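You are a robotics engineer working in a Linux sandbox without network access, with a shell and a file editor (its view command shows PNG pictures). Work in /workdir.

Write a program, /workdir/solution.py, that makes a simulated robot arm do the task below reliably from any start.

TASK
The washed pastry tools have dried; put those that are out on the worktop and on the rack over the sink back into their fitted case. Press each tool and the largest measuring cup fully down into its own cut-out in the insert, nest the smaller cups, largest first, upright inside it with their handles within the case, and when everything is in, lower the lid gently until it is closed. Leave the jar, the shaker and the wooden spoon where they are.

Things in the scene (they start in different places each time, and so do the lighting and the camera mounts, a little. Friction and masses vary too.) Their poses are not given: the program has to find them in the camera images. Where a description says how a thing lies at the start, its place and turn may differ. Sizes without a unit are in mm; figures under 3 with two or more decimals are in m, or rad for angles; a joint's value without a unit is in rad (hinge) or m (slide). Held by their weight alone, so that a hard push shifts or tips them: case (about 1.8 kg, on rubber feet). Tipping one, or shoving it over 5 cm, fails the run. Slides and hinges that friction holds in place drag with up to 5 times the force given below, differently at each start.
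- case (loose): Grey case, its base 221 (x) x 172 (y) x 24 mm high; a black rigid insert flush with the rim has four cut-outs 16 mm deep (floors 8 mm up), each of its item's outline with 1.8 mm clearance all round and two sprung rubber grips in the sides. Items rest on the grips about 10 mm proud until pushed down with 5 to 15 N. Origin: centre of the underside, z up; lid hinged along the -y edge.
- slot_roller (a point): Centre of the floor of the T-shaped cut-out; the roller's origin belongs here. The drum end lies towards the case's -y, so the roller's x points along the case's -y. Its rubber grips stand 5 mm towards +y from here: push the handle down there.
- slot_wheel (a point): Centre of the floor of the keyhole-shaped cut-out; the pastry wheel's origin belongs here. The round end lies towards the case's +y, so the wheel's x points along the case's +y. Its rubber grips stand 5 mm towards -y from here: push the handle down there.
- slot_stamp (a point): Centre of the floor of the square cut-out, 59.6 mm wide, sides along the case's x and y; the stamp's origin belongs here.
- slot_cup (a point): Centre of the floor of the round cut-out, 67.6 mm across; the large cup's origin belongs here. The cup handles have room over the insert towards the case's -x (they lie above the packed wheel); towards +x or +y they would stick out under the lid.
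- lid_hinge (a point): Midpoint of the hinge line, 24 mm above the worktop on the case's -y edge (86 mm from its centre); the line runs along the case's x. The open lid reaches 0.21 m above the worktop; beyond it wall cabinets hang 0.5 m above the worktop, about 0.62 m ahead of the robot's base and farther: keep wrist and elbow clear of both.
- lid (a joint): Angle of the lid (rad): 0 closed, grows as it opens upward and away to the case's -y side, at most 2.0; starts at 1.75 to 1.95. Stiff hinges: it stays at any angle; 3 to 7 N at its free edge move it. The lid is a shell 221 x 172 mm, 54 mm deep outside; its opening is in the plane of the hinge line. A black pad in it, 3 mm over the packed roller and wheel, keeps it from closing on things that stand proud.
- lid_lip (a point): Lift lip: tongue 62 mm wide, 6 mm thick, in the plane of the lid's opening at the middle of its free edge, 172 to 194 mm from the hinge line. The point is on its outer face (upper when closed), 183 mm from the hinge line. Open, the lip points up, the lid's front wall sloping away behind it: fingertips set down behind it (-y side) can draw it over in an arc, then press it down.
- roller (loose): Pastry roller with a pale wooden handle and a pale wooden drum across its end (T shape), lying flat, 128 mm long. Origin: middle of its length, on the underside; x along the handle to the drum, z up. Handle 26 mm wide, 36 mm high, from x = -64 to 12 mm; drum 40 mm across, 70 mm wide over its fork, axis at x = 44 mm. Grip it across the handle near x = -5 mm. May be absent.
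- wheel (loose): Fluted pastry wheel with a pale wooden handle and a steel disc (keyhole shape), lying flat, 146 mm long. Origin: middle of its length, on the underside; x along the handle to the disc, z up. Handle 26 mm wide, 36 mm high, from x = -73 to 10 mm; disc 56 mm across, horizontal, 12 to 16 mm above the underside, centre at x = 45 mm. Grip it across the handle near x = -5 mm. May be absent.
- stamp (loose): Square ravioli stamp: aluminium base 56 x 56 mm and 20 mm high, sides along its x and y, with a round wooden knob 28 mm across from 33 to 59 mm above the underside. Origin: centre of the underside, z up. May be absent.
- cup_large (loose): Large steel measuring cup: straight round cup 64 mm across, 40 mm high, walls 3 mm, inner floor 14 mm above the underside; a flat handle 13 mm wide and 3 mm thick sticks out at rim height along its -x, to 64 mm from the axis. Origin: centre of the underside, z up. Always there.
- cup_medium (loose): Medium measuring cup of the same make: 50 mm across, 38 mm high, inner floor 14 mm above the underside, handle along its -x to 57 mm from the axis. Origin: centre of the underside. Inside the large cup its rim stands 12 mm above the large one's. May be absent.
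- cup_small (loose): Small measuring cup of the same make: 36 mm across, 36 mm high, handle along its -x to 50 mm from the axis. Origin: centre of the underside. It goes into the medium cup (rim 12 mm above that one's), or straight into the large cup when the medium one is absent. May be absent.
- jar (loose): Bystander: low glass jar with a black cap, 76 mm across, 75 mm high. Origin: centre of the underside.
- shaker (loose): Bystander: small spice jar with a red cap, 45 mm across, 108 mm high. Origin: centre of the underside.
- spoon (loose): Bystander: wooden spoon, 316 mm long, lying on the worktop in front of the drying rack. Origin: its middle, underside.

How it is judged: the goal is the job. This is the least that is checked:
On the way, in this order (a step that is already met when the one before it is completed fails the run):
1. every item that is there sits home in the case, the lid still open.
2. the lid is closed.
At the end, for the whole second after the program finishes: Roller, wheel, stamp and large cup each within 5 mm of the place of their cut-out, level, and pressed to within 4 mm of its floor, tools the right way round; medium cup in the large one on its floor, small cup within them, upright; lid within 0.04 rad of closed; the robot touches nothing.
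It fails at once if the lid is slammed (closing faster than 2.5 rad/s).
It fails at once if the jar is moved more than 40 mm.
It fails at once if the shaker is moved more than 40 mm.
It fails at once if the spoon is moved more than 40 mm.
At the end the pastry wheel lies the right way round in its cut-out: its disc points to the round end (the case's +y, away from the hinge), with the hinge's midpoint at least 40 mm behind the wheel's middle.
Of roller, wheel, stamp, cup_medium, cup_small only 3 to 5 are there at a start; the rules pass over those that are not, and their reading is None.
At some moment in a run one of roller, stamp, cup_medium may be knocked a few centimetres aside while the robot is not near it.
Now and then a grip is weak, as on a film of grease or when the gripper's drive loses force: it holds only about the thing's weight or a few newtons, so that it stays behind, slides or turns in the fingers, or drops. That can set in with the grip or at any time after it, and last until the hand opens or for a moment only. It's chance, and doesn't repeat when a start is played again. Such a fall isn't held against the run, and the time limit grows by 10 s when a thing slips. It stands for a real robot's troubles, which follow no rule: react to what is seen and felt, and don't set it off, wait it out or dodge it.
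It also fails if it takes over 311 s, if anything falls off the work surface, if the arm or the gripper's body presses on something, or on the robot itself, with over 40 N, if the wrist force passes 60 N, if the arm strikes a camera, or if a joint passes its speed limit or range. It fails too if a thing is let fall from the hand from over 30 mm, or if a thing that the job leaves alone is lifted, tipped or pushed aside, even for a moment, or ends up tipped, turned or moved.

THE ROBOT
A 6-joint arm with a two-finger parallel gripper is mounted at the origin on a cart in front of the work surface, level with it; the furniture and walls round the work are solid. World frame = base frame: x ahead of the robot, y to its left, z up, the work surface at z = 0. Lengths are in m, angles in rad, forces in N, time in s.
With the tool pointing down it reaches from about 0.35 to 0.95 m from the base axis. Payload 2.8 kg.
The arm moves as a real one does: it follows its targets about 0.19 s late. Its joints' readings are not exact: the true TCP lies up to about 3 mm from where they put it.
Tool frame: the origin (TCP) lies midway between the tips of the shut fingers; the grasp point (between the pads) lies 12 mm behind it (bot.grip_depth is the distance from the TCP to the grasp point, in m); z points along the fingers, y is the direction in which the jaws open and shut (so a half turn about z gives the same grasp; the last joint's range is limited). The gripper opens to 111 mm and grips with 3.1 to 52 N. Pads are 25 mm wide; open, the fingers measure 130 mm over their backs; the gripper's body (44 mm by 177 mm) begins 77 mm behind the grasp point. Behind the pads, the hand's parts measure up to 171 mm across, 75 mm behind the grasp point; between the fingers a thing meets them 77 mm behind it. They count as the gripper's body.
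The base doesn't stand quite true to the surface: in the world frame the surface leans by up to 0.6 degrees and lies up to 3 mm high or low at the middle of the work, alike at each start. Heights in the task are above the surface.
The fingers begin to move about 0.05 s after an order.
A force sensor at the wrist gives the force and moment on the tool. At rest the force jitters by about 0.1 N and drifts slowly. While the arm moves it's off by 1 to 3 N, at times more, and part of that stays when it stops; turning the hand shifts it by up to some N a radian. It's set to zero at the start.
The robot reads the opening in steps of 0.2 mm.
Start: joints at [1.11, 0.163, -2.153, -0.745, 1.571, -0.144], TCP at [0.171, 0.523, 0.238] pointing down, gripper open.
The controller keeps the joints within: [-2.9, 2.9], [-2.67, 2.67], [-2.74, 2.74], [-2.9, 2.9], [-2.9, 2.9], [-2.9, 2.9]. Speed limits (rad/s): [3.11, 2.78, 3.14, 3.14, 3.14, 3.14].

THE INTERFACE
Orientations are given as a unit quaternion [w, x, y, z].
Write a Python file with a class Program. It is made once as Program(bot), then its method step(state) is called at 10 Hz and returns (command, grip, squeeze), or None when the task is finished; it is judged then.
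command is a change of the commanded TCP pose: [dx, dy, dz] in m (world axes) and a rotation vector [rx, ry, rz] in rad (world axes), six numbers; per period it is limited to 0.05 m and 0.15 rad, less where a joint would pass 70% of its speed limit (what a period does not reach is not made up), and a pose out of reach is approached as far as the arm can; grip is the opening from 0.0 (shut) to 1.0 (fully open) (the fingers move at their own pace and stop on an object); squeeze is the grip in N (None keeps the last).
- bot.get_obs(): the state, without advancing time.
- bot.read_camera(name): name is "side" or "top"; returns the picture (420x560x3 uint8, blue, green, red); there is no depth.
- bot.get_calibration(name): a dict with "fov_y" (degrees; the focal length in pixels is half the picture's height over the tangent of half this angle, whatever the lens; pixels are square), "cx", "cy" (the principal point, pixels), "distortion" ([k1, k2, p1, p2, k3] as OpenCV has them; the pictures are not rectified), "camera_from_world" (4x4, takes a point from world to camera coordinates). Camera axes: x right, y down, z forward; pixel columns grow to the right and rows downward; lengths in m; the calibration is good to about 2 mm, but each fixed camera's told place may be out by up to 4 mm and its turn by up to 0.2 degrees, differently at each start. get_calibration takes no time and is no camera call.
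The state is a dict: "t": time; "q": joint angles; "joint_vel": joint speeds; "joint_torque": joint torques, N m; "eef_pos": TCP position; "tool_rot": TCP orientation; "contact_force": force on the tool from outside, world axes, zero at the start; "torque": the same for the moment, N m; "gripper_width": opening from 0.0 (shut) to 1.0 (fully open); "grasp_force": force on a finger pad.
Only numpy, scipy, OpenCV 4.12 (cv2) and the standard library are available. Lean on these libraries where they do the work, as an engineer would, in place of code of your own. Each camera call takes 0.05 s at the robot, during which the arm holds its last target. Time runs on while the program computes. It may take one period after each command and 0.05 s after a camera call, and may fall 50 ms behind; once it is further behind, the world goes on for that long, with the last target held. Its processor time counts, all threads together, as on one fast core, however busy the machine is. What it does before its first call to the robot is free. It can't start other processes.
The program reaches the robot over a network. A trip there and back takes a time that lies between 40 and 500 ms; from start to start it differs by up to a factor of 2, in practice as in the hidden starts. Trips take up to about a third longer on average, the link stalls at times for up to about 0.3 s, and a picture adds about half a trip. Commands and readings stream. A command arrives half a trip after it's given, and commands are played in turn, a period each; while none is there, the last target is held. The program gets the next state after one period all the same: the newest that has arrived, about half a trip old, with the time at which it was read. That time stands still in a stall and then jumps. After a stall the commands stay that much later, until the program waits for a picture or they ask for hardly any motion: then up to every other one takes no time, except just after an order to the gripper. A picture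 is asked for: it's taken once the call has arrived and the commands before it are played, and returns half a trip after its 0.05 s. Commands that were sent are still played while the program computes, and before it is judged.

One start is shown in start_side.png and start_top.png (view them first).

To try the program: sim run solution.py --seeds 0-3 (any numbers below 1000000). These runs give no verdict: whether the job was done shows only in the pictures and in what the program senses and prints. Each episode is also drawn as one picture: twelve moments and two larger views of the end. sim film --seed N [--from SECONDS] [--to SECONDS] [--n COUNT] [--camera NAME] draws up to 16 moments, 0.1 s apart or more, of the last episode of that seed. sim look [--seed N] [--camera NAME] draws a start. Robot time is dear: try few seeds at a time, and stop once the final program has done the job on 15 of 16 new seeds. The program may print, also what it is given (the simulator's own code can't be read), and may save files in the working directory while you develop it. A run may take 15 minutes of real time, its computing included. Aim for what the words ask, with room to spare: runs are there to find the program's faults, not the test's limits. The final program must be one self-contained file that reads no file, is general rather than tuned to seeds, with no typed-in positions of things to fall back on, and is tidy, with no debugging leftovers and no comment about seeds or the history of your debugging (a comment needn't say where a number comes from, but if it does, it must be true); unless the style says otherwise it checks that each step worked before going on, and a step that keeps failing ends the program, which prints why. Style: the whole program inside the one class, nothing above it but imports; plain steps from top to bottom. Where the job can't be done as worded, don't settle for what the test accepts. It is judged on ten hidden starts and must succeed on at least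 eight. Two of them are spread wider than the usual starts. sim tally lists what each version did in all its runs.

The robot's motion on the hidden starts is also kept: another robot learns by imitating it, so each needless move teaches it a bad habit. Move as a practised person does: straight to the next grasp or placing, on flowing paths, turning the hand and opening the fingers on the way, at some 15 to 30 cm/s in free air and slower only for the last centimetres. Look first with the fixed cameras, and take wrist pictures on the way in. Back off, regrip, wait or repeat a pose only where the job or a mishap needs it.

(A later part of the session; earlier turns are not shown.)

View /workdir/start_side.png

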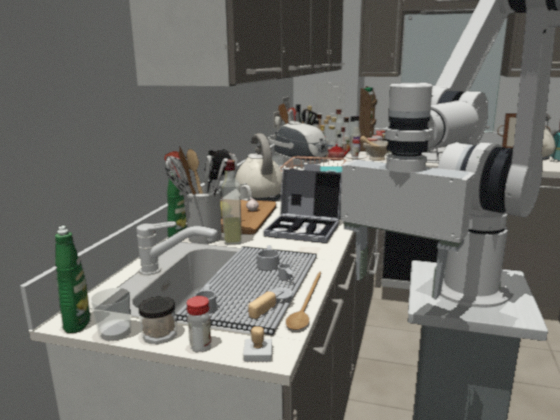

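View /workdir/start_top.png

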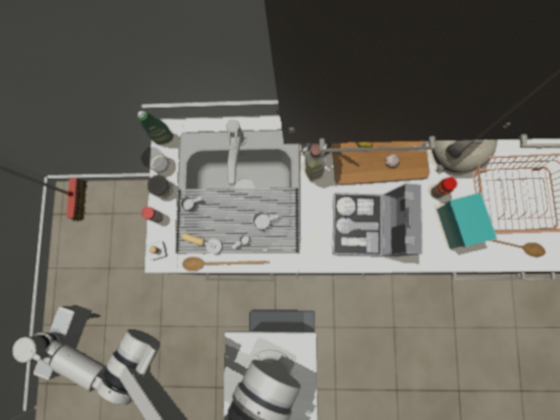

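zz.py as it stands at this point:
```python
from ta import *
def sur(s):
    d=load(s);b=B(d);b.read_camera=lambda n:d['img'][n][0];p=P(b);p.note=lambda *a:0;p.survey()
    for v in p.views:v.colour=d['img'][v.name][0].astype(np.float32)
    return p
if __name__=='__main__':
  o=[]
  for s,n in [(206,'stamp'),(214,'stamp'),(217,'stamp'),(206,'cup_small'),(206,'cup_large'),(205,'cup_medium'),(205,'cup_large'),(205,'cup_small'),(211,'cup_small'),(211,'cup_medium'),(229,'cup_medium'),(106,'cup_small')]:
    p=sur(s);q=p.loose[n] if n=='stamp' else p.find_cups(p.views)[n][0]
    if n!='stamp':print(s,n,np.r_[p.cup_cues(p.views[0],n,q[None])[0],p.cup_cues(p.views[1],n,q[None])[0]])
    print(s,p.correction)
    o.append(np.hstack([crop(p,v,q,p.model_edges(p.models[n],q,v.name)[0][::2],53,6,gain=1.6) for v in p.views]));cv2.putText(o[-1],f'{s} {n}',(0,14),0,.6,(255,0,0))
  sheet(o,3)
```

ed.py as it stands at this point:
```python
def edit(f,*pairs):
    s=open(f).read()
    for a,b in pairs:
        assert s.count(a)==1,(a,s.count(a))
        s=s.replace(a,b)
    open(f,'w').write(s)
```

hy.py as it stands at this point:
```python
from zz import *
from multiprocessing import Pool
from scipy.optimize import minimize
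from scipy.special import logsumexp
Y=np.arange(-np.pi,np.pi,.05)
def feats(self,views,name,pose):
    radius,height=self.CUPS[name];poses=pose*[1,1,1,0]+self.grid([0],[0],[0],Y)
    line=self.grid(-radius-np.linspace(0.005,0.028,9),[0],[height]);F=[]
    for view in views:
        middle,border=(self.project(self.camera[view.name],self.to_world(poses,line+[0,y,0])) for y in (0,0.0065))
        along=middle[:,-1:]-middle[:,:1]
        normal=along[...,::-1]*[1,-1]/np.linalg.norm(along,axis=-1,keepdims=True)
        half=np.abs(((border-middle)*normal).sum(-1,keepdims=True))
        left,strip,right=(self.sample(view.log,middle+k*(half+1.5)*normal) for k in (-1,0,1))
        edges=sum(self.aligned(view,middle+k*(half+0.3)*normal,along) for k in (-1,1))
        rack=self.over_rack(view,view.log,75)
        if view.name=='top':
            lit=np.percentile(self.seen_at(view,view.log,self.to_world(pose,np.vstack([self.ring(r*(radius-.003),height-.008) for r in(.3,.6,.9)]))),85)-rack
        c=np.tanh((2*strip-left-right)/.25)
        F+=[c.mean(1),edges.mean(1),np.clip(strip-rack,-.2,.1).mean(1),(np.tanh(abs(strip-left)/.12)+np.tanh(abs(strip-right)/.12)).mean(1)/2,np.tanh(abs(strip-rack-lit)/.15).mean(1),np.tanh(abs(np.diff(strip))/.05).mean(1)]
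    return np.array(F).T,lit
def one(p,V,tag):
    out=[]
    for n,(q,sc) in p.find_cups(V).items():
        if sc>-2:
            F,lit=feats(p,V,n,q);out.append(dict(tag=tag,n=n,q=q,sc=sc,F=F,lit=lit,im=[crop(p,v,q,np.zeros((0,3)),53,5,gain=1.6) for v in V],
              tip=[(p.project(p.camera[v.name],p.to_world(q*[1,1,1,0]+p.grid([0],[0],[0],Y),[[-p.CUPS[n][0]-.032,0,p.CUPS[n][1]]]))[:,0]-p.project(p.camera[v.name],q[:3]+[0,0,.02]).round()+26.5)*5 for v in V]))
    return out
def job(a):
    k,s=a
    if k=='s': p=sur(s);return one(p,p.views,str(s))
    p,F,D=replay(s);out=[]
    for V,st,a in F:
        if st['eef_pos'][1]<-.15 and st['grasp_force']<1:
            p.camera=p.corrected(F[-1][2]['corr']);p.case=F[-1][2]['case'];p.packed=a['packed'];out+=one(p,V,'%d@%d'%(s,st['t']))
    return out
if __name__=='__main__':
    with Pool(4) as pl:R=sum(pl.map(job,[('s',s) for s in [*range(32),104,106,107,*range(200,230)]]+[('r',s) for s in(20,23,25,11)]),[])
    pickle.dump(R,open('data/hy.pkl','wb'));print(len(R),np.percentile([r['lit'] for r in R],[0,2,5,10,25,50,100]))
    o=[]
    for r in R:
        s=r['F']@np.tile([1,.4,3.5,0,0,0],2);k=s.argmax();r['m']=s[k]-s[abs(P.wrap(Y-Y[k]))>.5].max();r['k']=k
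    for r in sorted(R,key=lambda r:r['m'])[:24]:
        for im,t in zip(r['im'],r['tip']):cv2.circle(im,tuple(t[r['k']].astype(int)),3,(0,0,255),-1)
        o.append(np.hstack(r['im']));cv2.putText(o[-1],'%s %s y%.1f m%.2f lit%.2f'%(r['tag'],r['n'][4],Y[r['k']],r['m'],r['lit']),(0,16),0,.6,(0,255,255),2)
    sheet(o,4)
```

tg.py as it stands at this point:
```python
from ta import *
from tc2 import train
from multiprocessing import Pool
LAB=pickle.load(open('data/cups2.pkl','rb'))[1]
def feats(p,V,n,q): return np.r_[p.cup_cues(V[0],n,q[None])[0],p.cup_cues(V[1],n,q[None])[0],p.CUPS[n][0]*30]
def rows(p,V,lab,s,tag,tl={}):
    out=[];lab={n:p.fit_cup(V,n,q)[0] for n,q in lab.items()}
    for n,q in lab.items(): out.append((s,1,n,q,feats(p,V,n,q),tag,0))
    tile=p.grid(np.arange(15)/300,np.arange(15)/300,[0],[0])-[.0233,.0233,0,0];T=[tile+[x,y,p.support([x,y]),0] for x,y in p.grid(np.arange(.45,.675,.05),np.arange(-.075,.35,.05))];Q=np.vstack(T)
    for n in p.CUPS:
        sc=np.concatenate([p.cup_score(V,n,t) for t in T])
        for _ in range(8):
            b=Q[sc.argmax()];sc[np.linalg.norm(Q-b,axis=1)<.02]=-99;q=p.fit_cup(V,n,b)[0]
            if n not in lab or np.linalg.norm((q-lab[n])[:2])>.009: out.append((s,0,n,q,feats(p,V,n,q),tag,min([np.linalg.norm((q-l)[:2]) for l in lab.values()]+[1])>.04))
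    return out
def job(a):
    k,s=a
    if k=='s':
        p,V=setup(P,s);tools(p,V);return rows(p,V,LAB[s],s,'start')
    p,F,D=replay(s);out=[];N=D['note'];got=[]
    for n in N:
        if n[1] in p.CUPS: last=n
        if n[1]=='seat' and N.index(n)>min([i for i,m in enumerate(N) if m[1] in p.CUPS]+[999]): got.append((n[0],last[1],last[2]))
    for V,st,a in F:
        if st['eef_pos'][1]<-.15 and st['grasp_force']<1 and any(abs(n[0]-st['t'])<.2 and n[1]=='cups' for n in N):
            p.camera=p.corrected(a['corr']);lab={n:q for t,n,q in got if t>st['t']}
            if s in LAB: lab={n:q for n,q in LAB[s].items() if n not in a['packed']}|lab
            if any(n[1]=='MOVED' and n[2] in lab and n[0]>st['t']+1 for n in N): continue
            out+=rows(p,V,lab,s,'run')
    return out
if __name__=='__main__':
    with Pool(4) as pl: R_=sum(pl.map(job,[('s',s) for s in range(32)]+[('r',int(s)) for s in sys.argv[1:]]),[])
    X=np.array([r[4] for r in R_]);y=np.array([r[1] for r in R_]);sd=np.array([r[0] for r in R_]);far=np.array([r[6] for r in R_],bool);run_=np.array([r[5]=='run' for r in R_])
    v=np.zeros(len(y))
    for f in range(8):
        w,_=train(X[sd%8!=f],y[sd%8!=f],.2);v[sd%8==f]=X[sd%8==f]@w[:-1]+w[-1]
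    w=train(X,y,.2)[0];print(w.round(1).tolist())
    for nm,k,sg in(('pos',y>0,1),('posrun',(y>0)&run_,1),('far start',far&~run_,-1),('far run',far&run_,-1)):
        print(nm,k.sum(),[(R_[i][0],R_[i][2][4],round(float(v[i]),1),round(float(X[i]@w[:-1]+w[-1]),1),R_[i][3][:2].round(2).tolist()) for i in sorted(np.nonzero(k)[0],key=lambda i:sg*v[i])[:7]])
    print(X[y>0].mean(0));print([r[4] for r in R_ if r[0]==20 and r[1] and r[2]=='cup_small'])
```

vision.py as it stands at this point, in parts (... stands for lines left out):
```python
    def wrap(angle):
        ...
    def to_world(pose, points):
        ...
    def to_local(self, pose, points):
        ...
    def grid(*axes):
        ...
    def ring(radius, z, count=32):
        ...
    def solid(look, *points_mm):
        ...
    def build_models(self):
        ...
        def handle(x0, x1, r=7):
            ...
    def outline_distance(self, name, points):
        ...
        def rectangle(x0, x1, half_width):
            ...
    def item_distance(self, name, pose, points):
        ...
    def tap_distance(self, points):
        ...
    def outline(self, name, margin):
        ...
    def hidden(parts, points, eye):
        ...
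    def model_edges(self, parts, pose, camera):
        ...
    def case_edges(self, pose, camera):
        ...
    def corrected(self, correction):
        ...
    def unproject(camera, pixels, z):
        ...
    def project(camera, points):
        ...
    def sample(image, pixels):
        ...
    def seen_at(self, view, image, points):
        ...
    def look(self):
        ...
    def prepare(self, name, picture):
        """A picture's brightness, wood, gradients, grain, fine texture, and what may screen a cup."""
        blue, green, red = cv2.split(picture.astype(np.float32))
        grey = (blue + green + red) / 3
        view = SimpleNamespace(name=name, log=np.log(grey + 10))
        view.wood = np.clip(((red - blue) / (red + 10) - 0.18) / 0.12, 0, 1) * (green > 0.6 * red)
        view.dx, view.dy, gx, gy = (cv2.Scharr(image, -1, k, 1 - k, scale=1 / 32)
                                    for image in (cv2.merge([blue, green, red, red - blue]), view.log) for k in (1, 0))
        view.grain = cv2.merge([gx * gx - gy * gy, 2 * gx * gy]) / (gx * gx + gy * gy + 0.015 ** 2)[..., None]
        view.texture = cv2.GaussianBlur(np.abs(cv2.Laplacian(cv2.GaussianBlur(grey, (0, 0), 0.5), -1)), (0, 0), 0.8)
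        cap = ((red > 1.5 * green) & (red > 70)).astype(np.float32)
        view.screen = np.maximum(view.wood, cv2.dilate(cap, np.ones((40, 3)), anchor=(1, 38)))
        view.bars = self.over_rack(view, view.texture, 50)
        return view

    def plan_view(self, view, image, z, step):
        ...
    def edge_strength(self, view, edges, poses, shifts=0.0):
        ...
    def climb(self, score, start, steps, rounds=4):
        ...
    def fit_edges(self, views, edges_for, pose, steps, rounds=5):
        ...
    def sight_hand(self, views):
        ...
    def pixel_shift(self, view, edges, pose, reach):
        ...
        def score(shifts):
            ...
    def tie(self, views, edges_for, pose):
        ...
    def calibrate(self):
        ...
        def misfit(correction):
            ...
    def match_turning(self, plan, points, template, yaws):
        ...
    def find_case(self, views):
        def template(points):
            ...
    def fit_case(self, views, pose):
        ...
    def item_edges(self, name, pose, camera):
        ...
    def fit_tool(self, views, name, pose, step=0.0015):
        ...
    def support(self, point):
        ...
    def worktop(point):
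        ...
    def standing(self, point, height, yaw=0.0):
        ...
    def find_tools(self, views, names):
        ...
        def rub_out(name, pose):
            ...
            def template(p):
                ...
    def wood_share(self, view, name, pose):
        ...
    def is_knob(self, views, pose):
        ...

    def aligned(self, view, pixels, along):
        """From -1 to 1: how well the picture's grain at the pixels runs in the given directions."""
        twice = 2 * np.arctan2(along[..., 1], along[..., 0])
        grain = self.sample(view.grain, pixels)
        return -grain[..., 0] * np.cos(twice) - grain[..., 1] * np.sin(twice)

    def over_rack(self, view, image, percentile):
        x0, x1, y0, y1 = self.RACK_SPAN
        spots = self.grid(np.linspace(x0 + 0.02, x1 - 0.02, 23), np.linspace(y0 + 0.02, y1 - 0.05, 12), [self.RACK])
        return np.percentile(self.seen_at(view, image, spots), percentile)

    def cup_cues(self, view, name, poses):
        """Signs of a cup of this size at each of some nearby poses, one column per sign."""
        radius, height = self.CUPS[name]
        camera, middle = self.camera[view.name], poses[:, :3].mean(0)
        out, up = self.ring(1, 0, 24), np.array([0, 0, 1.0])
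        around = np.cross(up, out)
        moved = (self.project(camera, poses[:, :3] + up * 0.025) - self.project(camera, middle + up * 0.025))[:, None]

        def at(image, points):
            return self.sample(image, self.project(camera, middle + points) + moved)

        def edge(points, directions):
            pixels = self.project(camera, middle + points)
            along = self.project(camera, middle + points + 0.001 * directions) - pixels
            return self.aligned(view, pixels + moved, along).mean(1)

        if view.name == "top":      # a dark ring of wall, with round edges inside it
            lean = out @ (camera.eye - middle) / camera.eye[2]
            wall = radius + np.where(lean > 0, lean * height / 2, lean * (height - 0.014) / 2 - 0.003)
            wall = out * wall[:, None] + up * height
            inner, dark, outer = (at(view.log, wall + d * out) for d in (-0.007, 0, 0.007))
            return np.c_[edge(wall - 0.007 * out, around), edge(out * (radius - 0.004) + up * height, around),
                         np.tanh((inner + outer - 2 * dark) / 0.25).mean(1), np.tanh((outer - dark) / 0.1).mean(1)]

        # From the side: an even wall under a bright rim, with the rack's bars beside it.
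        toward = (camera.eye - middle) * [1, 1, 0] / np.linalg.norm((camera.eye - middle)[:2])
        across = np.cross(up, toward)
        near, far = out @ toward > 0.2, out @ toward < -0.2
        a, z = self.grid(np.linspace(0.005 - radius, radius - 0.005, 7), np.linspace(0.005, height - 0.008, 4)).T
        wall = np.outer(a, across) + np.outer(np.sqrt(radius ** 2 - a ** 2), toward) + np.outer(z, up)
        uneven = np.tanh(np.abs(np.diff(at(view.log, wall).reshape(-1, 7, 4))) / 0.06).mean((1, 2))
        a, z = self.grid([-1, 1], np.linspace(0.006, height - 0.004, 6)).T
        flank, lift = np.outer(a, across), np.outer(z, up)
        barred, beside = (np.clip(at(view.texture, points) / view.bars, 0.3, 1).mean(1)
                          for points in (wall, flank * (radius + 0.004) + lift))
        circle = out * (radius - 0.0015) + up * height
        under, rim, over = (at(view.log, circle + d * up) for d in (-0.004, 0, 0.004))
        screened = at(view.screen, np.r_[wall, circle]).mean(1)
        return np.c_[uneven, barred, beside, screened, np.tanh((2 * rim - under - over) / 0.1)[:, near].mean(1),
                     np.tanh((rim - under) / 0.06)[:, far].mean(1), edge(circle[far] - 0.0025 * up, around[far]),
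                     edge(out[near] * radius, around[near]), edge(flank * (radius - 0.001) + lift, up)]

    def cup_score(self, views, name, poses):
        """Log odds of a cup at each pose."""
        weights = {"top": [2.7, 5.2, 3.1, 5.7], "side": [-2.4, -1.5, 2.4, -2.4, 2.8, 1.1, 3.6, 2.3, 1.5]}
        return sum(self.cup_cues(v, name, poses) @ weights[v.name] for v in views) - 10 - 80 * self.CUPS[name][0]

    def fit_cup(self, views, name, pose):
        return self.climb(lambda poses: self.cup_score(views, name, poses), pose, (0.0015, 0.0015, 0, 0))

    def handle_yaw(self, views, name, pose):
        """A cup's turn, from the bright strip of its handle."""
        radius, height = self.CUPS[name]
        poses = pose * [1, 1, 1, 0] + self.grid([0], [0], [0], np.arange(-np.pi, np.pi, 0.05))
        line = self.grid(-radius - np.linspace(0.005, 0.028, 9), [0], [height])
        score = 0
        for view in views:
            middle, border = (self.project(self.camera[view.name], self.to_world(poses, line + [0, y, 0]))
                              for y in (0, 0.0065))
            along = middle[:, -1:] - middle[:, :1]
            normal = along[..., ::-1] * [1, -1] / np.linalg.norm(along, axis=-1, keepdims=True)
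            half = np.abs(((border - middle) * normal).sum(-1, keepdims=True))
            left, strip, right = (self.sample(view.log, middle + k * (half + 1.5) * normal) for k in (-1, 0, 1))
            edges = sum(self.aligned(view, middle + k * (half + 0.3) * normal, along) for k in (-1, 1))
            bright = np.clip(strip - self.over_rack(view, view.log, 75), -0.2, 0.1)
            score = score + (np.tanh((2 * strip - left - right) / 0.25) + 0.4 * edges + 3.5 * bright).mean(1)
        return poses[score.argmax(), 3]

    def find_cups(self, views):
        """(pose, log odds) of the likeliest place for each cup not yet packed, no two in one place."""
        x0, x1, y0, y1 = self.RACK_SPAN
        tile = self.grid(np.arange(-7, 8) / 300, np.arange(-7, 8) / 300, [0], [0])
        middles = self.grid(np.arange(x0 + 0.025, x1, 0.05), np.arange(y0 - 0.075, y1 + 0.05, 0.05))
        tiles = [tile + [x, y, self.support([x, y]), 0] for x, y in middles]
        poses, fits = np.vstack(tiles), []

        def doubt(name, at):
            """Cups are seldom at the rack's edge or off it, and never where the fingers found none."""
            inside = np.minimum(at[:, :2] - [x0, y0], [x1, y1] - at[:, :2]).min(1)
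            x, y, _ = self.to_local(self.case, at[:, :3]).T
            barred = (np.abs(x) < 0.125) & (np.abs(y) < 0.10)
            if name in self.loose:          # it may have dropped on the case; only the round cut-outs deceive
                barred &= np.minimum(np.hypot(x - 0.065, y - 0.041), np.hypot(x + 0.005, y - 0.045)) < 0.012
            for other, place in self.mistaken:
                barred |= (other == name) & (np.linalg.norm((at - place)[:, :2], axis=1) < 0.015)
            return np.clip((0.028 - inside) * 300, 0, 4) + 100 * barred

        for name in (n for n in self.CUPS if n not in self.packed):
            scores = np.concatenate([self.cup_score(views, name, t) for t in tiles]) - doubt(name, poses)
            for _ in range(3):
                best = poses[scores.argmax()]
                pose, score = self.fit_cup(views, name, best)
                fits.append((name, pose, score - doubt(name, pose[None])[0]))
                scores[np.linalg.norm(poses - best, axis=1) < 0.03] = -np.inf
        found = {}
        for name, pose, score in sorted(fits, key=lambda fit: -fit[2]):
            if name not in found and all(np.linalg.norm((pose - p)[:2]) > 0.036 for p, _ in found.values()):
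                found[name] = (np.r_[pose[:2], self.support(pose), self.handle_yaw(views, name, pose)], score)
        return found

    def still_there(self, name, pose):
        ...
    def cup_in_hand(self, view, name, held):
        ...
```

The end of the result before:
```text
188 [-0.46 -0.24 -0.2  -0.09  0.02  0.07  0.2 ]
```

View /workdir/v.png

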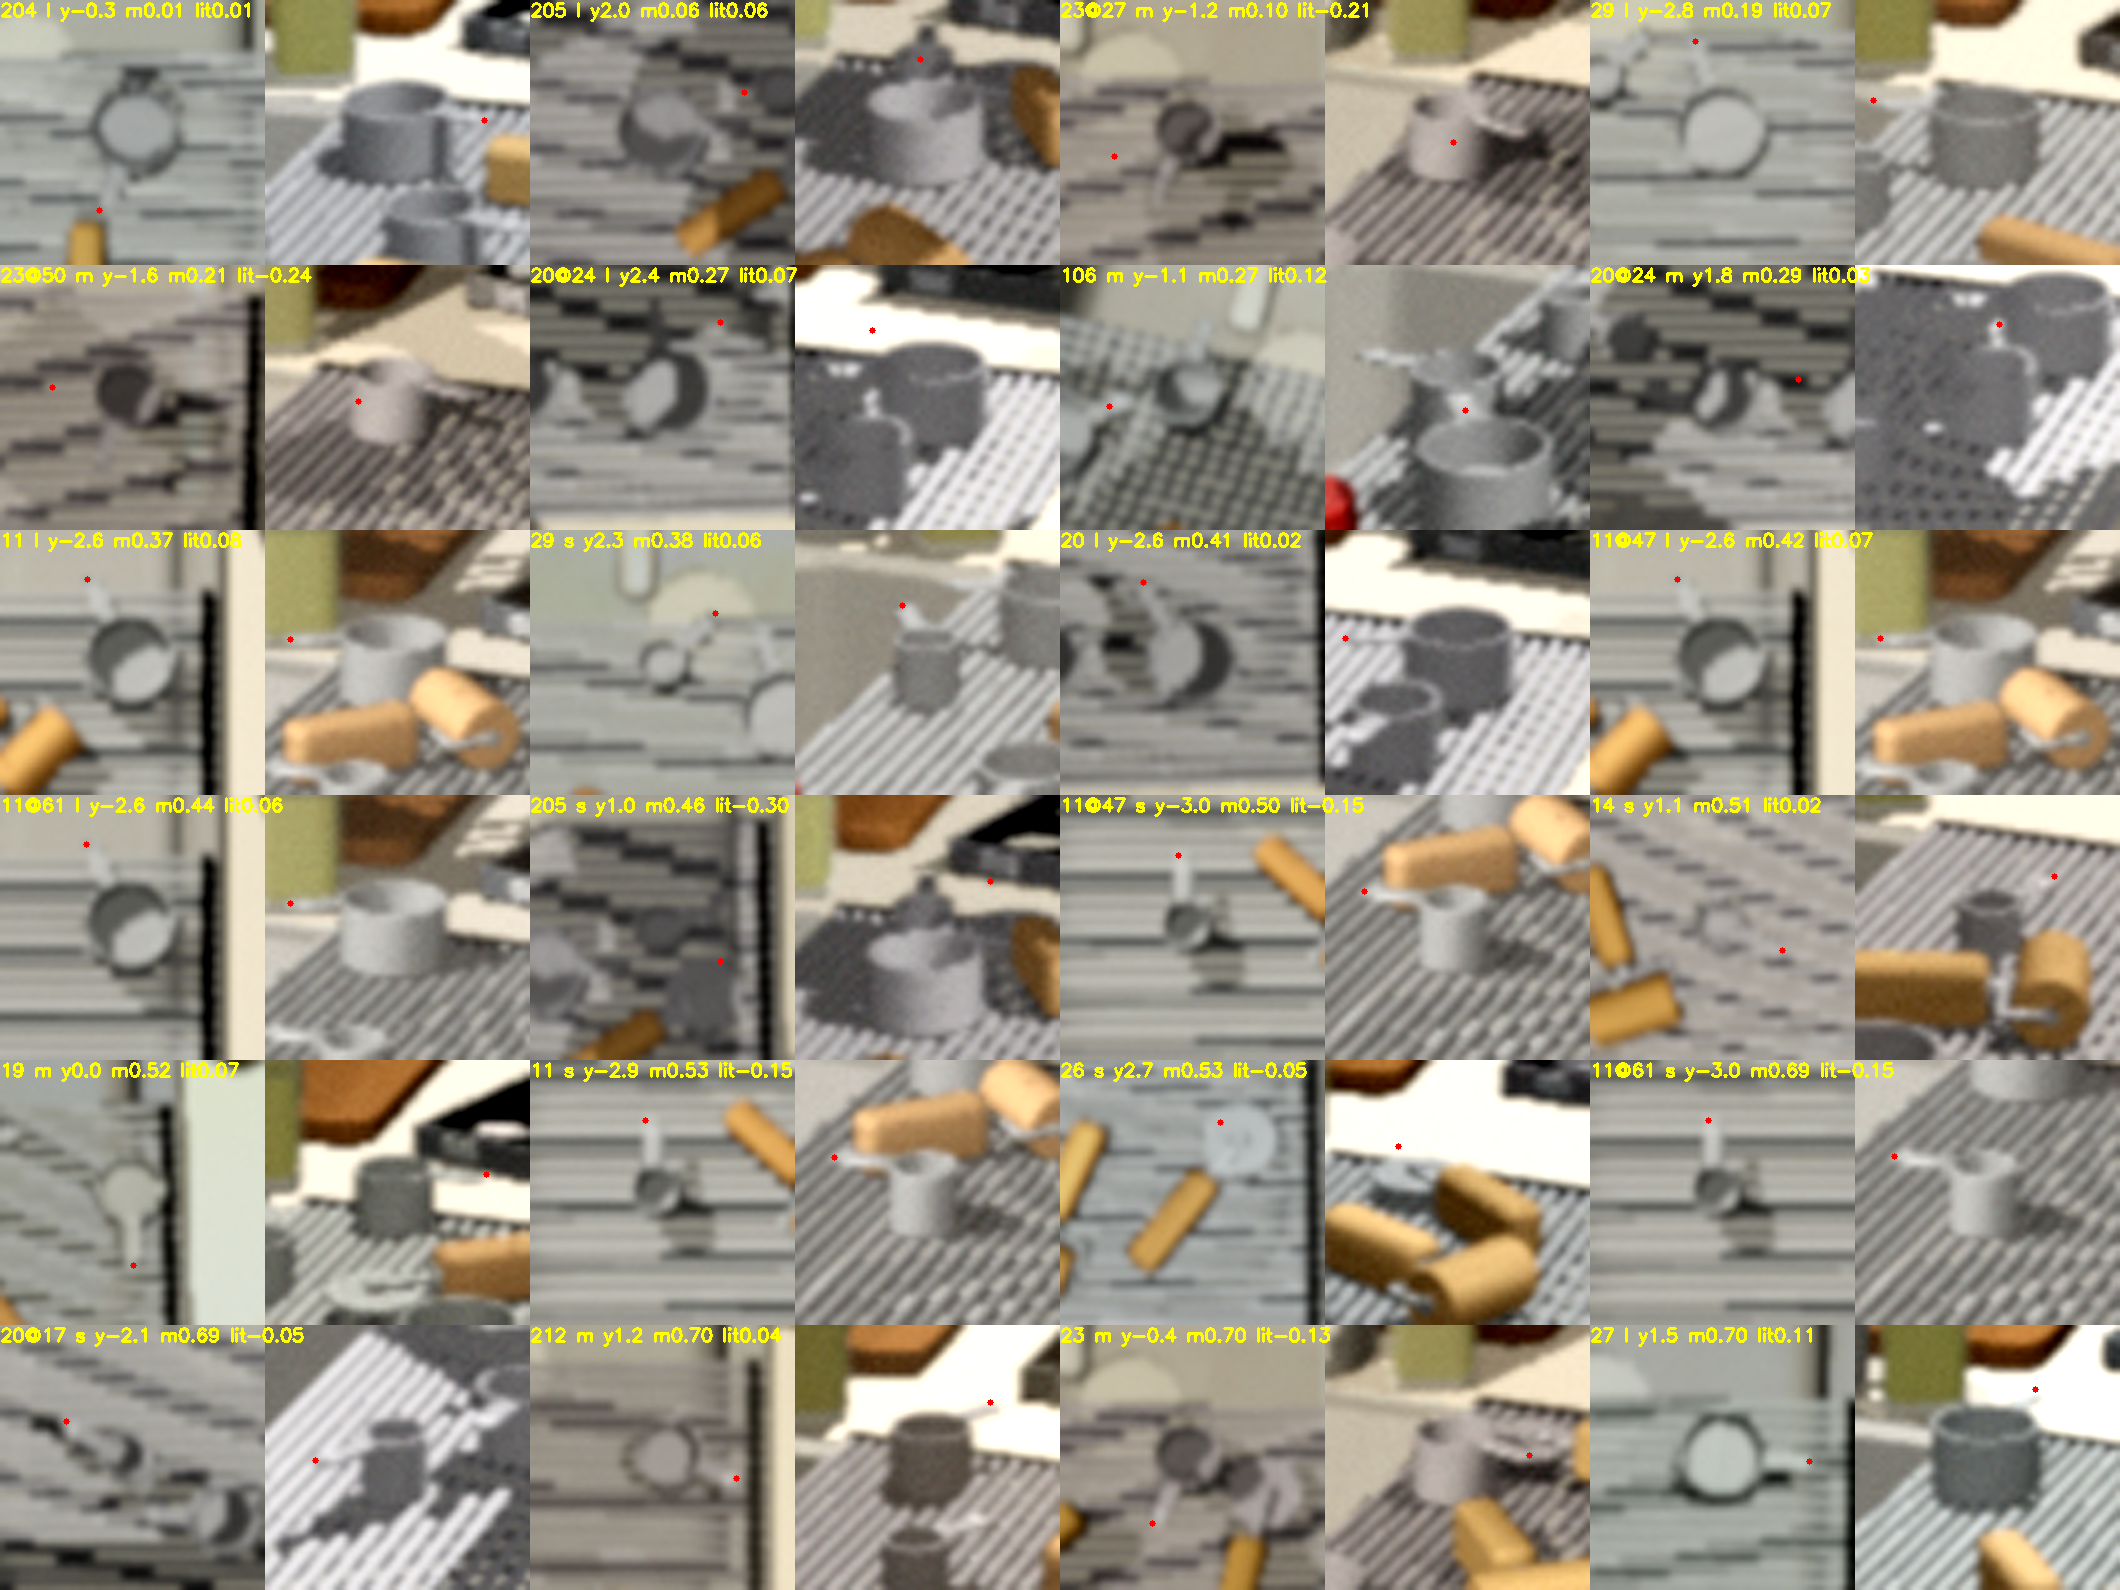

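```bash
cd /workdir && python3 - <<'E'
s=open('hy.py').read()
a=s.index('def feats');b=s.index('def one')
s=s[:a]+'''def feats(self,views,name,pose):
    radius,height=self.CUPS[name];poses=pose*[1,1,1,0]+self.grid([0],[0],[0],Y)
    line=self.grid(-radius-np.r_[np.linspace(0.005,0.028,9),.038,.042,.046],[0],[height]);F=[]
    for view in views:
        middle,border=(self.project(self.camera[view.name],self.to_world(poses,line+[0,y,0])) for y in (0,0.0065))
        along=middle[:,-1:]-middle[:,:1]
        normal=along[...,::-1]*[1,-1]/np.linalg.norm(along,axis=-1,keepdims=True)
        half=np.abs(((border-middle)*normal).sum(-1,keepdims=True))
        left,strip,right=(self.sample(view.log,middle+k*(half+1.5)*normal) for k in (-1,0,1))
        edges=sum(self.aligned(view,middle+k*(half+0.3)*normal,along) for k in (-1,1))
        rack=self.over_rack(view,view.log,75)
        hue=np.log((view.colour[...,0]+10)/(view.colour[...,1]+10))
        hl,hs,hr=(self.sample(hue,middle+k*(half+2.5)*normal) for k in (-1,0,1))
        c=np.tanh((2*strip-left-right)/.25);ab=(np.tanh(abs(strip-left)/.12)+np.tanh(abs(strip-right)/.12))/2
        m=lambda x:x[:,:9].mean(1)
        level=np.median(strip[:,:9],1)[:,None]
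        F+=[m(c),m(edges),m(np.clip(strip-rack,-.2,.1)),m(ab),m(np.tanh(abs(strip-level)/.05)),c[:,9:].mean(1),edges[:,9:].mean(1),np.tanh(abs(strip-level)/.1)[:,9:].mean(1),m(np.tanh((2*hs-hl-hr)/.05)),m(np.tanh(abs(strip-rack-.08)/.1)),m(np.tanh((hs-self.over_rack(view,hue,50))/.03))]
    return np.array(F).T,0
'''+s[b:]
s=s.replace('[1,.4,3.5,0,0,0]','[1,.4,3.5]+[0]*8')
open('hy.py','w').write(s)
E
python3 hy.py; cat > hz.py <<'E'
from hy import *
R=pickle.load(open('data/hy.pkl','rb'));K=R[0]['F'].shape[1]//2
FIX={('23@27','m'):-.4,('23@14','m'):-.4,('23@50','m'):-.3,('106','m'):2.95,('20@24','l'):-2.6,('20@24','m'):-1.64,('205','m'):2.74,('205','s'):1.8}
R=[r for r in R if (r['tag'],r['n'][4]) not in [('26','s'),('23@75','m'),('20@17','m')]]
w0=np.tile([1,.4,3.5]+[0]*(K-3),2)
X=np.array([r['F'] for r in R]);T=np.array([FIX.get((r['tag'],r['n'][4]),Y[(r['F']@w0).argmax()]) for r in R]);d=abs(P.wrap(Y-T[:,None]));sd=np.array([int(r['tag'].split('@')[0]) for r in R])
def tr(k,c):
    x=X[k][...,c];dd=d[k]<.16
    def f(w):
        s=x@w;a=logsumexp(s,1);s2=np.where(dd,s,-99);b=logsumexp(s2,1)
        return (a-b).sum()+.01*w@w,np.einsum('ny,nyf->f',np.exp(s-a[:,None])-np.exp(s2-b[:,None]),x)+.02*w
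    return minimize(f,np.zeros(len(c)),jac=True).x
for use in ([0,1,2],range(K),[0,1,2,3,4],[0,1,2,3,4,8],[0,1,2,3,4,8,10],[0,1,3,4,8,9,10],[0,1,3,4,10],[0,1,4,10]):
    c=[*use,*[u+K for u in use]];S=np.zeros(d.shape)
    for f in range(13):S[sd%13==f]=X[sd%13==f][...,c]@tr(sd%13!=f,c)
    w=tr(sd>=0,c);print(list(use),w.round(1).reshape(2,-1).tolist())
    for S in(S,X[...,c]@w):
        m=np.where(d<.25,S,-99).max(1)-np.where(d>.5,S,-99).max(1);print('   ',[(R[i]['tag']+R[i]['n'][4],round(float(m[i]),1)) for i in m.argsort()[:9]])
E
python3 hz.py
```

```text
188 [0. 0. 0. 0. 0. 0. 0.]
[0, 1, 2] [[3.7, 2.6, 9.3], [2.5, 5.4, -3.1]]
    [('205s', -7.7), ('205m', -6.9), ('20@24l', -5.0), ('20@17s', -1.7), ('14s', -1.6), ('20s', -1.4), ('106m', -0.8), ('23@50m', -0.6), ('20@24m', -0.5)]
    [('20@24l', -4.3), ('205m', -3.6), ('14s', -1.4), ('20@17s', -1.2), ('20s', -1.0), ('205s', -0.8), ('106m', -0.6), ('205l', -0.4), ('20@24m', 0.0)]
[0, 1, 2, 3, 4, 5, 6, 7, 8, 9, 10] [[5.7, 1.0, -1.7, 3.5, -4.5, -4.4, 1.1, 0.2, 7.8, -3.4, 0.1], [2.4, 7.0, -1.7, 3.8, -0.9, 0.6, -1.9, -3.5, 1.2, 0.8, 4.2]]
    [('20@24l', -5.0), ('20@24m', -4.1), ('205s', -3.7), ('214l', -1.1), ('28s', -0.6), ('20@17s', 0.4), ('212l', 0.8), ('11l', 0.8), ('205m', 0.8)]
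    [('212l', 1.6), ('28s', 1.7), ('20@24l', 1.8), ('20@24m', 1.9), ('214l', 2.1), ('205s', 2.4), ('20@17s', 2.4), ('11l', 2.8), ('225l', 3.2)]
[0, 1, 2, 3, 4] [[3.5, 0.9, 5.4, 5.0, -4.2], [2.3, 3.5, -2.8, 6.4, -2.3]]
    [('205m', -6.4), ('205s', -6.1), ('20@24m', -6.1), ('20@24l', -3.3), ('20@17s', -2.4), ('14s', -2.3), ('106m', -1.5), ('20s', -1.4), ('23@50m', -0.3)]
    [('20@24m', -4.3), ('20@24l', -2.0), ('14s', -1.7), ('20@17s', -1.2), ('20s', -0.7), ('106m', -0.4), ('205m', 0.4), ('205s', 0.8), ('226s', 1.4)]
[0, 1, 2, 3, 4, 8] [[6.0, 2.7, 0.5, 2.0, 1.1, 5.7], [3.1, 4.6, -5.4, 2.2, -1.4, 2.0]]
    [('20@24m', -5.6), ('20@24l', -3.8), ('205m', -2.8), ('214l', -1.6), ('19m', -0.9), ('20@17s', -0.3), ('106m', 0.9), ('14s', 0.9), ('20s', 0.9)]
    [('20@24m', -2.7), ('20@24l', -0.3), ('20@17s', 0.2), ('20s', 0.5), ('214l', 0.6), ('205m', 1.2), ('19m', 1.2), ('14s', 1.3), ('106m', 1.7)]
[0, 1, 2, 3, 4, 8, 10] [[6.5, 2.7, -0.8, 0.6, 1.0, 7.3, -0.7], [2.8, 5.2, -3.1, 1.9, -0.9, 1.0, 2.9]]
    [('20@24m', -5.4), ('205m', -5.3), ('205s', -4.5), ('20@24l', -3.4), ('214l', -1.2), ('20@17s', -0.3), ('106m', -0.2), ('19m', 0.5), ('20s', 1.0)]
    [('20@24m', -2.4), ('20@17s', 0.2), ('20@24l', 0.3), ('20s', 0.8), ('214l', 0.9), ('205m', 1.0), ('106m', 1.6), ('205s', 1.9), ('221m', 1.9)]
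[0, 1, 3, 4, 8, 9, 10] [[5.4, 2.3, 0.7, 1.0, 7.6, -1.3, -1.6], [2.5, 5.0, 1.5, -0.6, 0.8, 0.5, 2.9]]
    [('205s', -6.8), ('20@24m', -6.4), ('20@24l', -4.4), ('205m', -3.9), ('214l', -3.2), ('106m', 0.2), ('20@17s', 1.0), ('14s', 1.5), ('20s', 1.9)]
    [('20@24m', -2.7), ('20@24l', -0.2), ('20@17s', 0.4), ('20s', 0.9), ('205m', 1.3), ('214l', 1.4), ('205s', 1.5), ('205l', 1.7), ('106m', 1.9)]
[0, 1, 3, 4, 10] [[5.0, 1.1, 2.2, -1.6, 5.5], [2.2, 3.9, 3.7, -1.4, 3.2]]
    [('20@24m', -6.1), ('205m', -5.3), ('20@24l', -4.5), ('106m', -4.3), ('205s', -3.3), ('19l', -1.2), ('205l', -0.3), ('20@17s', 0.1), ('214l', 0.2)]
    [('20@24m', -3.4), ('106m', -1.1), ('20@24l', -0.8), ('20@17s', 0.1), ('205l', 0.2), ('19l', 0.6), ('20s', 0.8), ('221m', 1.2), ('205s', 1.5)]
[0, 1, 4, 10] [[5.4, 1.8, -0.4, 6.1], [2.4, 5.2, -0.5, 3.9]]
    [('20@24l', -6.7), ('205m', -4.6), ('205s', -3.2), ('20@24m', -3.1), ('106m', -2.5), ('19l', -1.4), ('214l', -1.4), ('205l', -0.0), ('20@17s', 0.2)]
    [('20@24l', -2.2), ('205l', -1.1), ('20@24m', -1.0), ('106m', -1.0), ('20@17s', -0.1), ('214l', 0.1), ('19l', 0.2), ('20s', 0.3), ('205m', 0.4)]
```

```bash
cd /workdir && sed -i 's/^for use in .*/for use in ([0,1,3,4,5,8,10],[0,1,3,4,5,8,9,10],[0,1,3,4,5,6,8,10],[0,1,3,5,8,10],[0,1,3,4,5,8]):/' hz.py && python3 hz.py
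cp vision.py vision_old.py
python3 - <<'E'
from zz import *
a,LAB=pickle.load(open('data/cups2.pkl','rb'))[:2];LAB=dict(LAB) if isinstance(LAB,dict) else dict(enumerate(LAB))
for s in [104,106,107,*range(200,230)]:
    p=sur(s);LAB[s]={n:q for n,(q,sc) in p.find_cups(p.views).items() if sc>-2}
pickle.dump((0,LAB),open('data/cups3.pkl','wb'))
from ed import edit
edit('vision.py',
("""log=np.log(grey + 10))""","""log=np.log(grey + 10), hue=np.log((blue + 10) / (green + 10)))"""),
("""brightness, wood,""","""brightness, hue, wood,"""),
("""        view.bars = self.over_rack(view, view.texture, 50)
""","""        view.bars = self.over_rack(view, view.texture)
        view.hue -= self.over_rack(view, view.hue)
"""),
("def over_rack(self, view, image, percentile):","def over_rack(self, view, image):"),
("np.percentile(self.seen_at(view, image, spots), percentile)","np.median(self.seen_at(view, image, spots))"),
("self.over_rack(view, view.log, 75)","self.over_rack(view, view.log)"),
("# a dark ring of wall, with round edges inside it","# a dark ring of wall, with round edges and bluish steel inside it"),
("""            return np.c_[edge(wall""","""            bluer = at(view.hue, (wall - up * height) * 0.6 + up * height) - at(view.hue, wall + 0.009 * out)
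            return np.c_[edge(wall"""),
("np.tanh((outer - dark) / 0.1).mean(1)]","""np.tanh((outer - dark) / 0.1).mean(1),
                         np.tanh(bluer / 0.025).mean(1)]"""),
("+ lift, up)]","""+ lift, up),
                     np.tanh(at(view.hue, np.r_[wall, circle]) / 0.03).mean(1)]"""),
("3.1, 5.7]","3.1, 5.7, 0]"),("2.3, 1.5]","2.3, 1.5, 0]"))
edit('tg.py',("cups2","cups3"),("for s in range(32)","for s in LAB"),("p,V=setup(P,s);","p,V=setup(P,s);p.note=lambda *a:0;"),(";print([r[4] for r in R_ if r[0]==20 and r[1] and r[2]=='cup_small'])",""))
E
python3 tg.py 6 7 9 10 11 12 13 14 20 25
```

```text
[0, 1, 3, 4, 5, 8, 10] [[7.7, 2.3, -0.3, -4.9, -5.5, 8.4, 0.1], [2.9, 6.9, 1.9, -0.4, 1.3, 2.3, 4.5]]
    [('20@24m', -4.6), ('20@24l', -4.1), ('205s', -2.6), ('212l', -1.9), ('214l', -0.8), ('205m', -0.5), ('20@17s', -0.3), ('20s', 1.2), ('214s', 1.2)]
    [('20@24l', 0.4), ('212l', 0.8), ('205l', 0.8), ('214l', 1.2), ('20@24m', 1.3), ('205s', 1.6), ('20@17s', 1.7), ('205m', 2.2), ('11l', 2.3)]
[0, 1, 3, 4, 5, 8, 9, 10] [[7.1, 2.2, -0.4, -4.1, -5.5, 8.6, -1.7, -0.2], [2.7, 7.1, 1.6, -0.1, 1.4, 2.1, 0.4, 4.6]]
    [('20@24m', -5.6), ('205s', -5.4), ('20@24l', -4.9), ('205m', -1.0), ('214l', -0.8), ('212l', -0.7), ('20@17s', 1.1), ('214s', 1.2), ('11l', 2.0)]
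    [('20@24l', 0.2), ('205l', 0.5), ('212l', 1.2), ('205s', 1.3), ('20@24m', 1.5), ('214l', 1.6), ('20@17s', 2.1), ('205m', 2.4), ('204m', 2.8)]
[0, 1, 3, 4, 5, 6, 8, 10] [[7.2, 1.2, 2.5, -6.9, -5.0, 1.2, 7.5, -0.1], [2.9, 6.9, 2.6, -1.8, 0.9, -1.3, 1.9, 3.7]]
    [('20@24m', -4.5), ('20@24l', -3.8), ('20@17s', -1.9), ('214l', -1.3), ('205s', -0.9), ('212l', -0.9), ('28s', -0.7), ('20s', 0.9), ('19m', 1.3)]
    [('20@17s', 0.9), ('214l', 1.3), ('20@24m', 1.4), ('28s', 1.5), ('212l', 1.6), ('205l', 1.9), ('205s', 1.9), ('20@24l', 2.0), ('11l', 3.0)]
[0, 1, 3, 5, 8, 10] [[6.7, 2.2, 2.1, 0.2, 7.5, -0.7], [3.8, 5.8, 1.3, -1.7, 1.0, 3.0]]
    [('205m', -5.1), ('20@24m', -4.6), ('20@24l', -3.1), ('205s', -1.4), ('214l', -0.7), ('20@17s', -0.5), ('225l', 0.3), ('214s', 0.5), ('20s', 0.7)]
    [('20@24m', -1.5), ('205m', 0.2), ('20@17s', 0.3), ('20@24l', 0.4), ('225l', 1.1), ('20s', 1.4), ('205l', 2.0), ('221m', 2.5), ('214l', 2.6)]
[0, 1, 3, 4, 5, 8] [[6.3, 1.6, 3.3, -5.0, -4.5, 6.8], [2.7, 5.0, 0.8, -1.7, 0.9, 2.9]]
    [('20@24m', -4.4), ('20@24l', -3.7), ('212l', -3.1), ('214l', -2.2), ('19m', -1.4), ('205s', -1.3), ('20@17s', -0.9), ('20s', 0.8), ('205l', 1.8)]
    [('20@24l', -1.6), ('212l', -0.8), ('20@24m', -0.4), ('214l', 0.9), ('205s', 1.1), ('205l', 1.4), ('19m', 1.4), ('20@17s', 1.6), ('20s', 2.5)]
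[3.2, 4.0, 3.3, 6.3, 5.7, -2.9, -2.6, 3.2, -0.6, 4.5, 2.4, 3.5, 0.1, 0.8, 2.0, -1.7, -11.6]
pos 212 [(20, 's', -4.6, -3.0, [0.57, 0.17]), (20, 'l', -3.2, -0.7, [0.51, -0.0]), (20, 'm', -2.8, 0.0, [0.52, 0.1]), (20, 'm', -2.5, -0.1, [0.52, 0.1]), (20, 'm', -2.1, 0.2, [0.51, 0.1]), (218, 's', -0.2, 0.6, [0.58, 0.02]), (5, 's', -0.1, 0.8, [0.63, 0.03])]
posrun 48 [(20, 'l', -3.2, -0.7, [0.51, -0.0]), (20, 'm', -2.8, 0.0, [0.52, 0.1]), (20, 'm', -2.5, -0.1, [0.52, 0.1]), (20, 'm', -2.1, 0.2, [0.51, 0.1]), (20, 's', 0.2, 2.5, [0.56, 0.16]), (20, 's', 0.4, 2.8, [0.56, 0.16]), (20, 's', 1.0, 4.0, [0.56, 0.16])]
far start 972 [(217, 'm', 0.3, 0.1, [0.46, 0.34]), (6, 's', -0.3, -0.5, [0.5, -0.08]), (211, 'l', -0.8, -1.1, [0.47, 0.32]), (6, 'm', -1.0, -1.1, [0.51, -0.08]), (211, 'm', -1.4, -1.7, [0.54, 0.31]), (14, 's', -1.5, -1.7, [0.5, 0.32]), (202, 'l', -1.6, -2.1, [0.45, 0.02])]
far run 470 [(6, 's', -0.2, -0.3, [0.5, -0.08]), (6, 'm', -0.8, -0.9, [0.51, -0.08]), (20, 's', -1.9, -0.2, [0.59, -0.01]), (20, 's', -2.0, -0.9, [0.59, -0.01]), (13, 's', -2.5, -2.5, [0.61, -0.09]), (20, 'm', -2.6, -2.9, [0.58, -0.01]), (20, 's', -2.6, -2.6, [0.59, -0.01])]
[ 0.69  0.59  0.66  0.64  0.2   0.39  0.49  0.9   0.03  0.77  0.73  0.69  0.42  0.36 -0.03  0.75]
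```

```bash
cd /workdir && python3 - <<'E'
from ed import edit
edit('vision.py',
("""+ lift, up),
                     np.tanh(at(view.hue, np.r_[wall, circle]) / 0.03).mean(1)]""","+ lift, up)]"),
('''[2.7, 5.2, 3.1, 5.7, 0], "side": [-2.4, -1.5, 2.4, -2.4, 2.8, 1.1, 3.6, 2.3, 1.5, 0]''','''[3.2, 4.0, 3.3, 6.3, 5.7], "side": [-2.9, -2.6, 3.2, -0.6, 4.5, 2.4, 3.5, 0.1, 0.8]'''),
("- 10 - 80 *","- 11.6 - 50 *"),
("""            for other, place in self.mistaken:
""","""            for tool in self.loose.keys() & self.TOOLS:
                barred |= self.item_distance(tool, self.loose[tool], at[:, :3]) < 0
            for other, place in self.mistaken:
"""),
("and never where the fingers found none.","and never on a tool or where the fingers found none."))
s=open('vision.py').read()
a=s.index('    def handle_yaw');b=s.index('    def find_cups')
s=s[:a]+'''    def handle_yaw(self, views, name, pose):
        """A cup's turn, from its handle: an even, bluish and mostly bright strip that ends at its tip."""
        weights = {"top": [7.2, 2.5, 1.2, -6.9, 7.5, 0.0, -5.0, 1.2], "side": [2.9, 2.6, 6.9, -1.8, 1.9, 3.7, 0.9, -1.3]}
        radius, height = self.CUPS[name]
        poses = pose * [1, 1, 1, 0] + self.grid([0], [0], [0], np.arange(-np.pi, np.pi, 0.05))
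        line = self.grid(-radius - np.r_[np.linspace(0.005, 0.028, 9), 0.038, 0.042, 0.046], [0], [height])
        score = 0
        for view in views:
            middle, border = (self.project(self.camera[view.name], self.to_world(poses, line + [0, y, 0]))
                              for y in (0, 0.0065))
            along = middle[:, -1:] - middle[:, :1]
            normal = along[..., ::-1] * [1, -1] / np.linalg.norm(along, axis=-1, keepdims=True)
            half = np.abs(((border - middle) * normal).sum(-1, keepdims=True))
            left, strip, right = (self.sample(view.log, middle + k * (half + 1.5) * normal) for k in (-1, 0, 1))
            hue_left, hue, hue_right = (self.sample(view.hue, middle + k * (half + 2.5) * normal) for k in (-1, 0, 1))
            brighter = np.tanh((2 * strip - left - right) / 0.25)
            distinct = np.tanh(np.abs([strip - left, strip - right]) / 0.12).mean(0)
            edges = sum(self.aligned(view, middle + k * (half + 0.3) * normal, along) for k in (-1, 1))
            uneven = np.tanh(np.abs(strip - np.median(strip[:, :9], 1, keepdims=True)) / 0.05)
            bluer = np.tanh((2 * hue - hue_left - hue_right) / 0.05)
            on_it = [cue[:, :9].mean(1) for cue in (brighter, distinct, edges, uneven, bluer, np.tanh(hue / 0.03))]
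            past_tip = [cue[:, 9:].mean(1) for cue in (brighter, edges)]
            score = score + np.dot(weights[view.name], on_it + past_tip)
        return poses[score.argmax(), 3]

'''+s[b:]
s=s.replace('''1.2], "side": [2.9''','''1.2],
                   "side": [2.9''')
open('vision.py','w').write(s)
E
python3 tg.py 6 7 9 10 11 12 13 14 20 25
```

```text
[3.6, 4.4, 2.5, 6.6, 5.8, -3.9, -2.7, 3.3, -2.1, 5.2, 2.9, 3.7, 0.2, 1.1, -1.8, -12.3]
pos 212 [(20, 's', -4.3, -1.8, [0.57, 0.17]), (20, 'l', -3.0, -1.0, [0.51, -0.0]), (20, 'm', -2.9, -0.1, [0.52, 0.1]), (20, 'm', -2.4, -0.4, [0.52, 0.1]), (20, 'm', -2.3, 0.5, [0.52, 0.1]), (5, 's', -0.9, 0.2, [0.63, 0.03]), (218, 's', -0.2, 0.5, [0.58, 0.02])]
posrun 48 [(20, 'l', -3.0, -1.0, [0.51, -0.0]), (20, 'm', -2.9, -0.1, [0.52, 0.1]), (20, 'm', -2.4, -0.4, [0.52, 0.1]), (20, 'm', -2.3, 0.5, [0.52, 0.1]), (20, 's', 0.6, 3.2, [0.56, 0.16]), (20, 's', 0.8, 3.7, [0.56, 0.16]), (20, 's', 1.2, 3.9, [0.56, 0.16])]
far start 1055 [(217, 'm', 0.1, -0.1, [0.46, 0.34]), (6, 's', -1.1, -1.2, [0.5, -0.08]), (211, 'l', -1.3, -1.5, [0.47, 0.32]), (6, 'm', -1.6, -1.7, [0.51, -0.08]), (217, 'l', -1.6, -1.7, [0.46, 0.34]), (205, 's', -1.8, -1.5, [0.48, -0.01]), (203, 's', -2.0, -2.0, [0.61, -0.01])]
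far run 459 [(6, 's', -0.9, -1.0, [0.49, -0.08]), (6, 'm', -1.4, -1.4, [0.51, -0.08]), (20, 's', -1.6, -3.3, [0.64, -0.08]), (20, 's', -1.8, -0.2, [0.59, -0.01]), (20, 's', -1.9, -0.7, [0.59, -0.01]), (14, 's', -2.0, -2.1, [0.5, 0.32]), (20, 's', -2.5, -2.6, [0.64, 0.32])]
[0.69 0.58 0.66 0.64 0.21 0.39 0.49 0.9  0.03 0.79 0.75 0.69 0.39 0.35 0.75]
```

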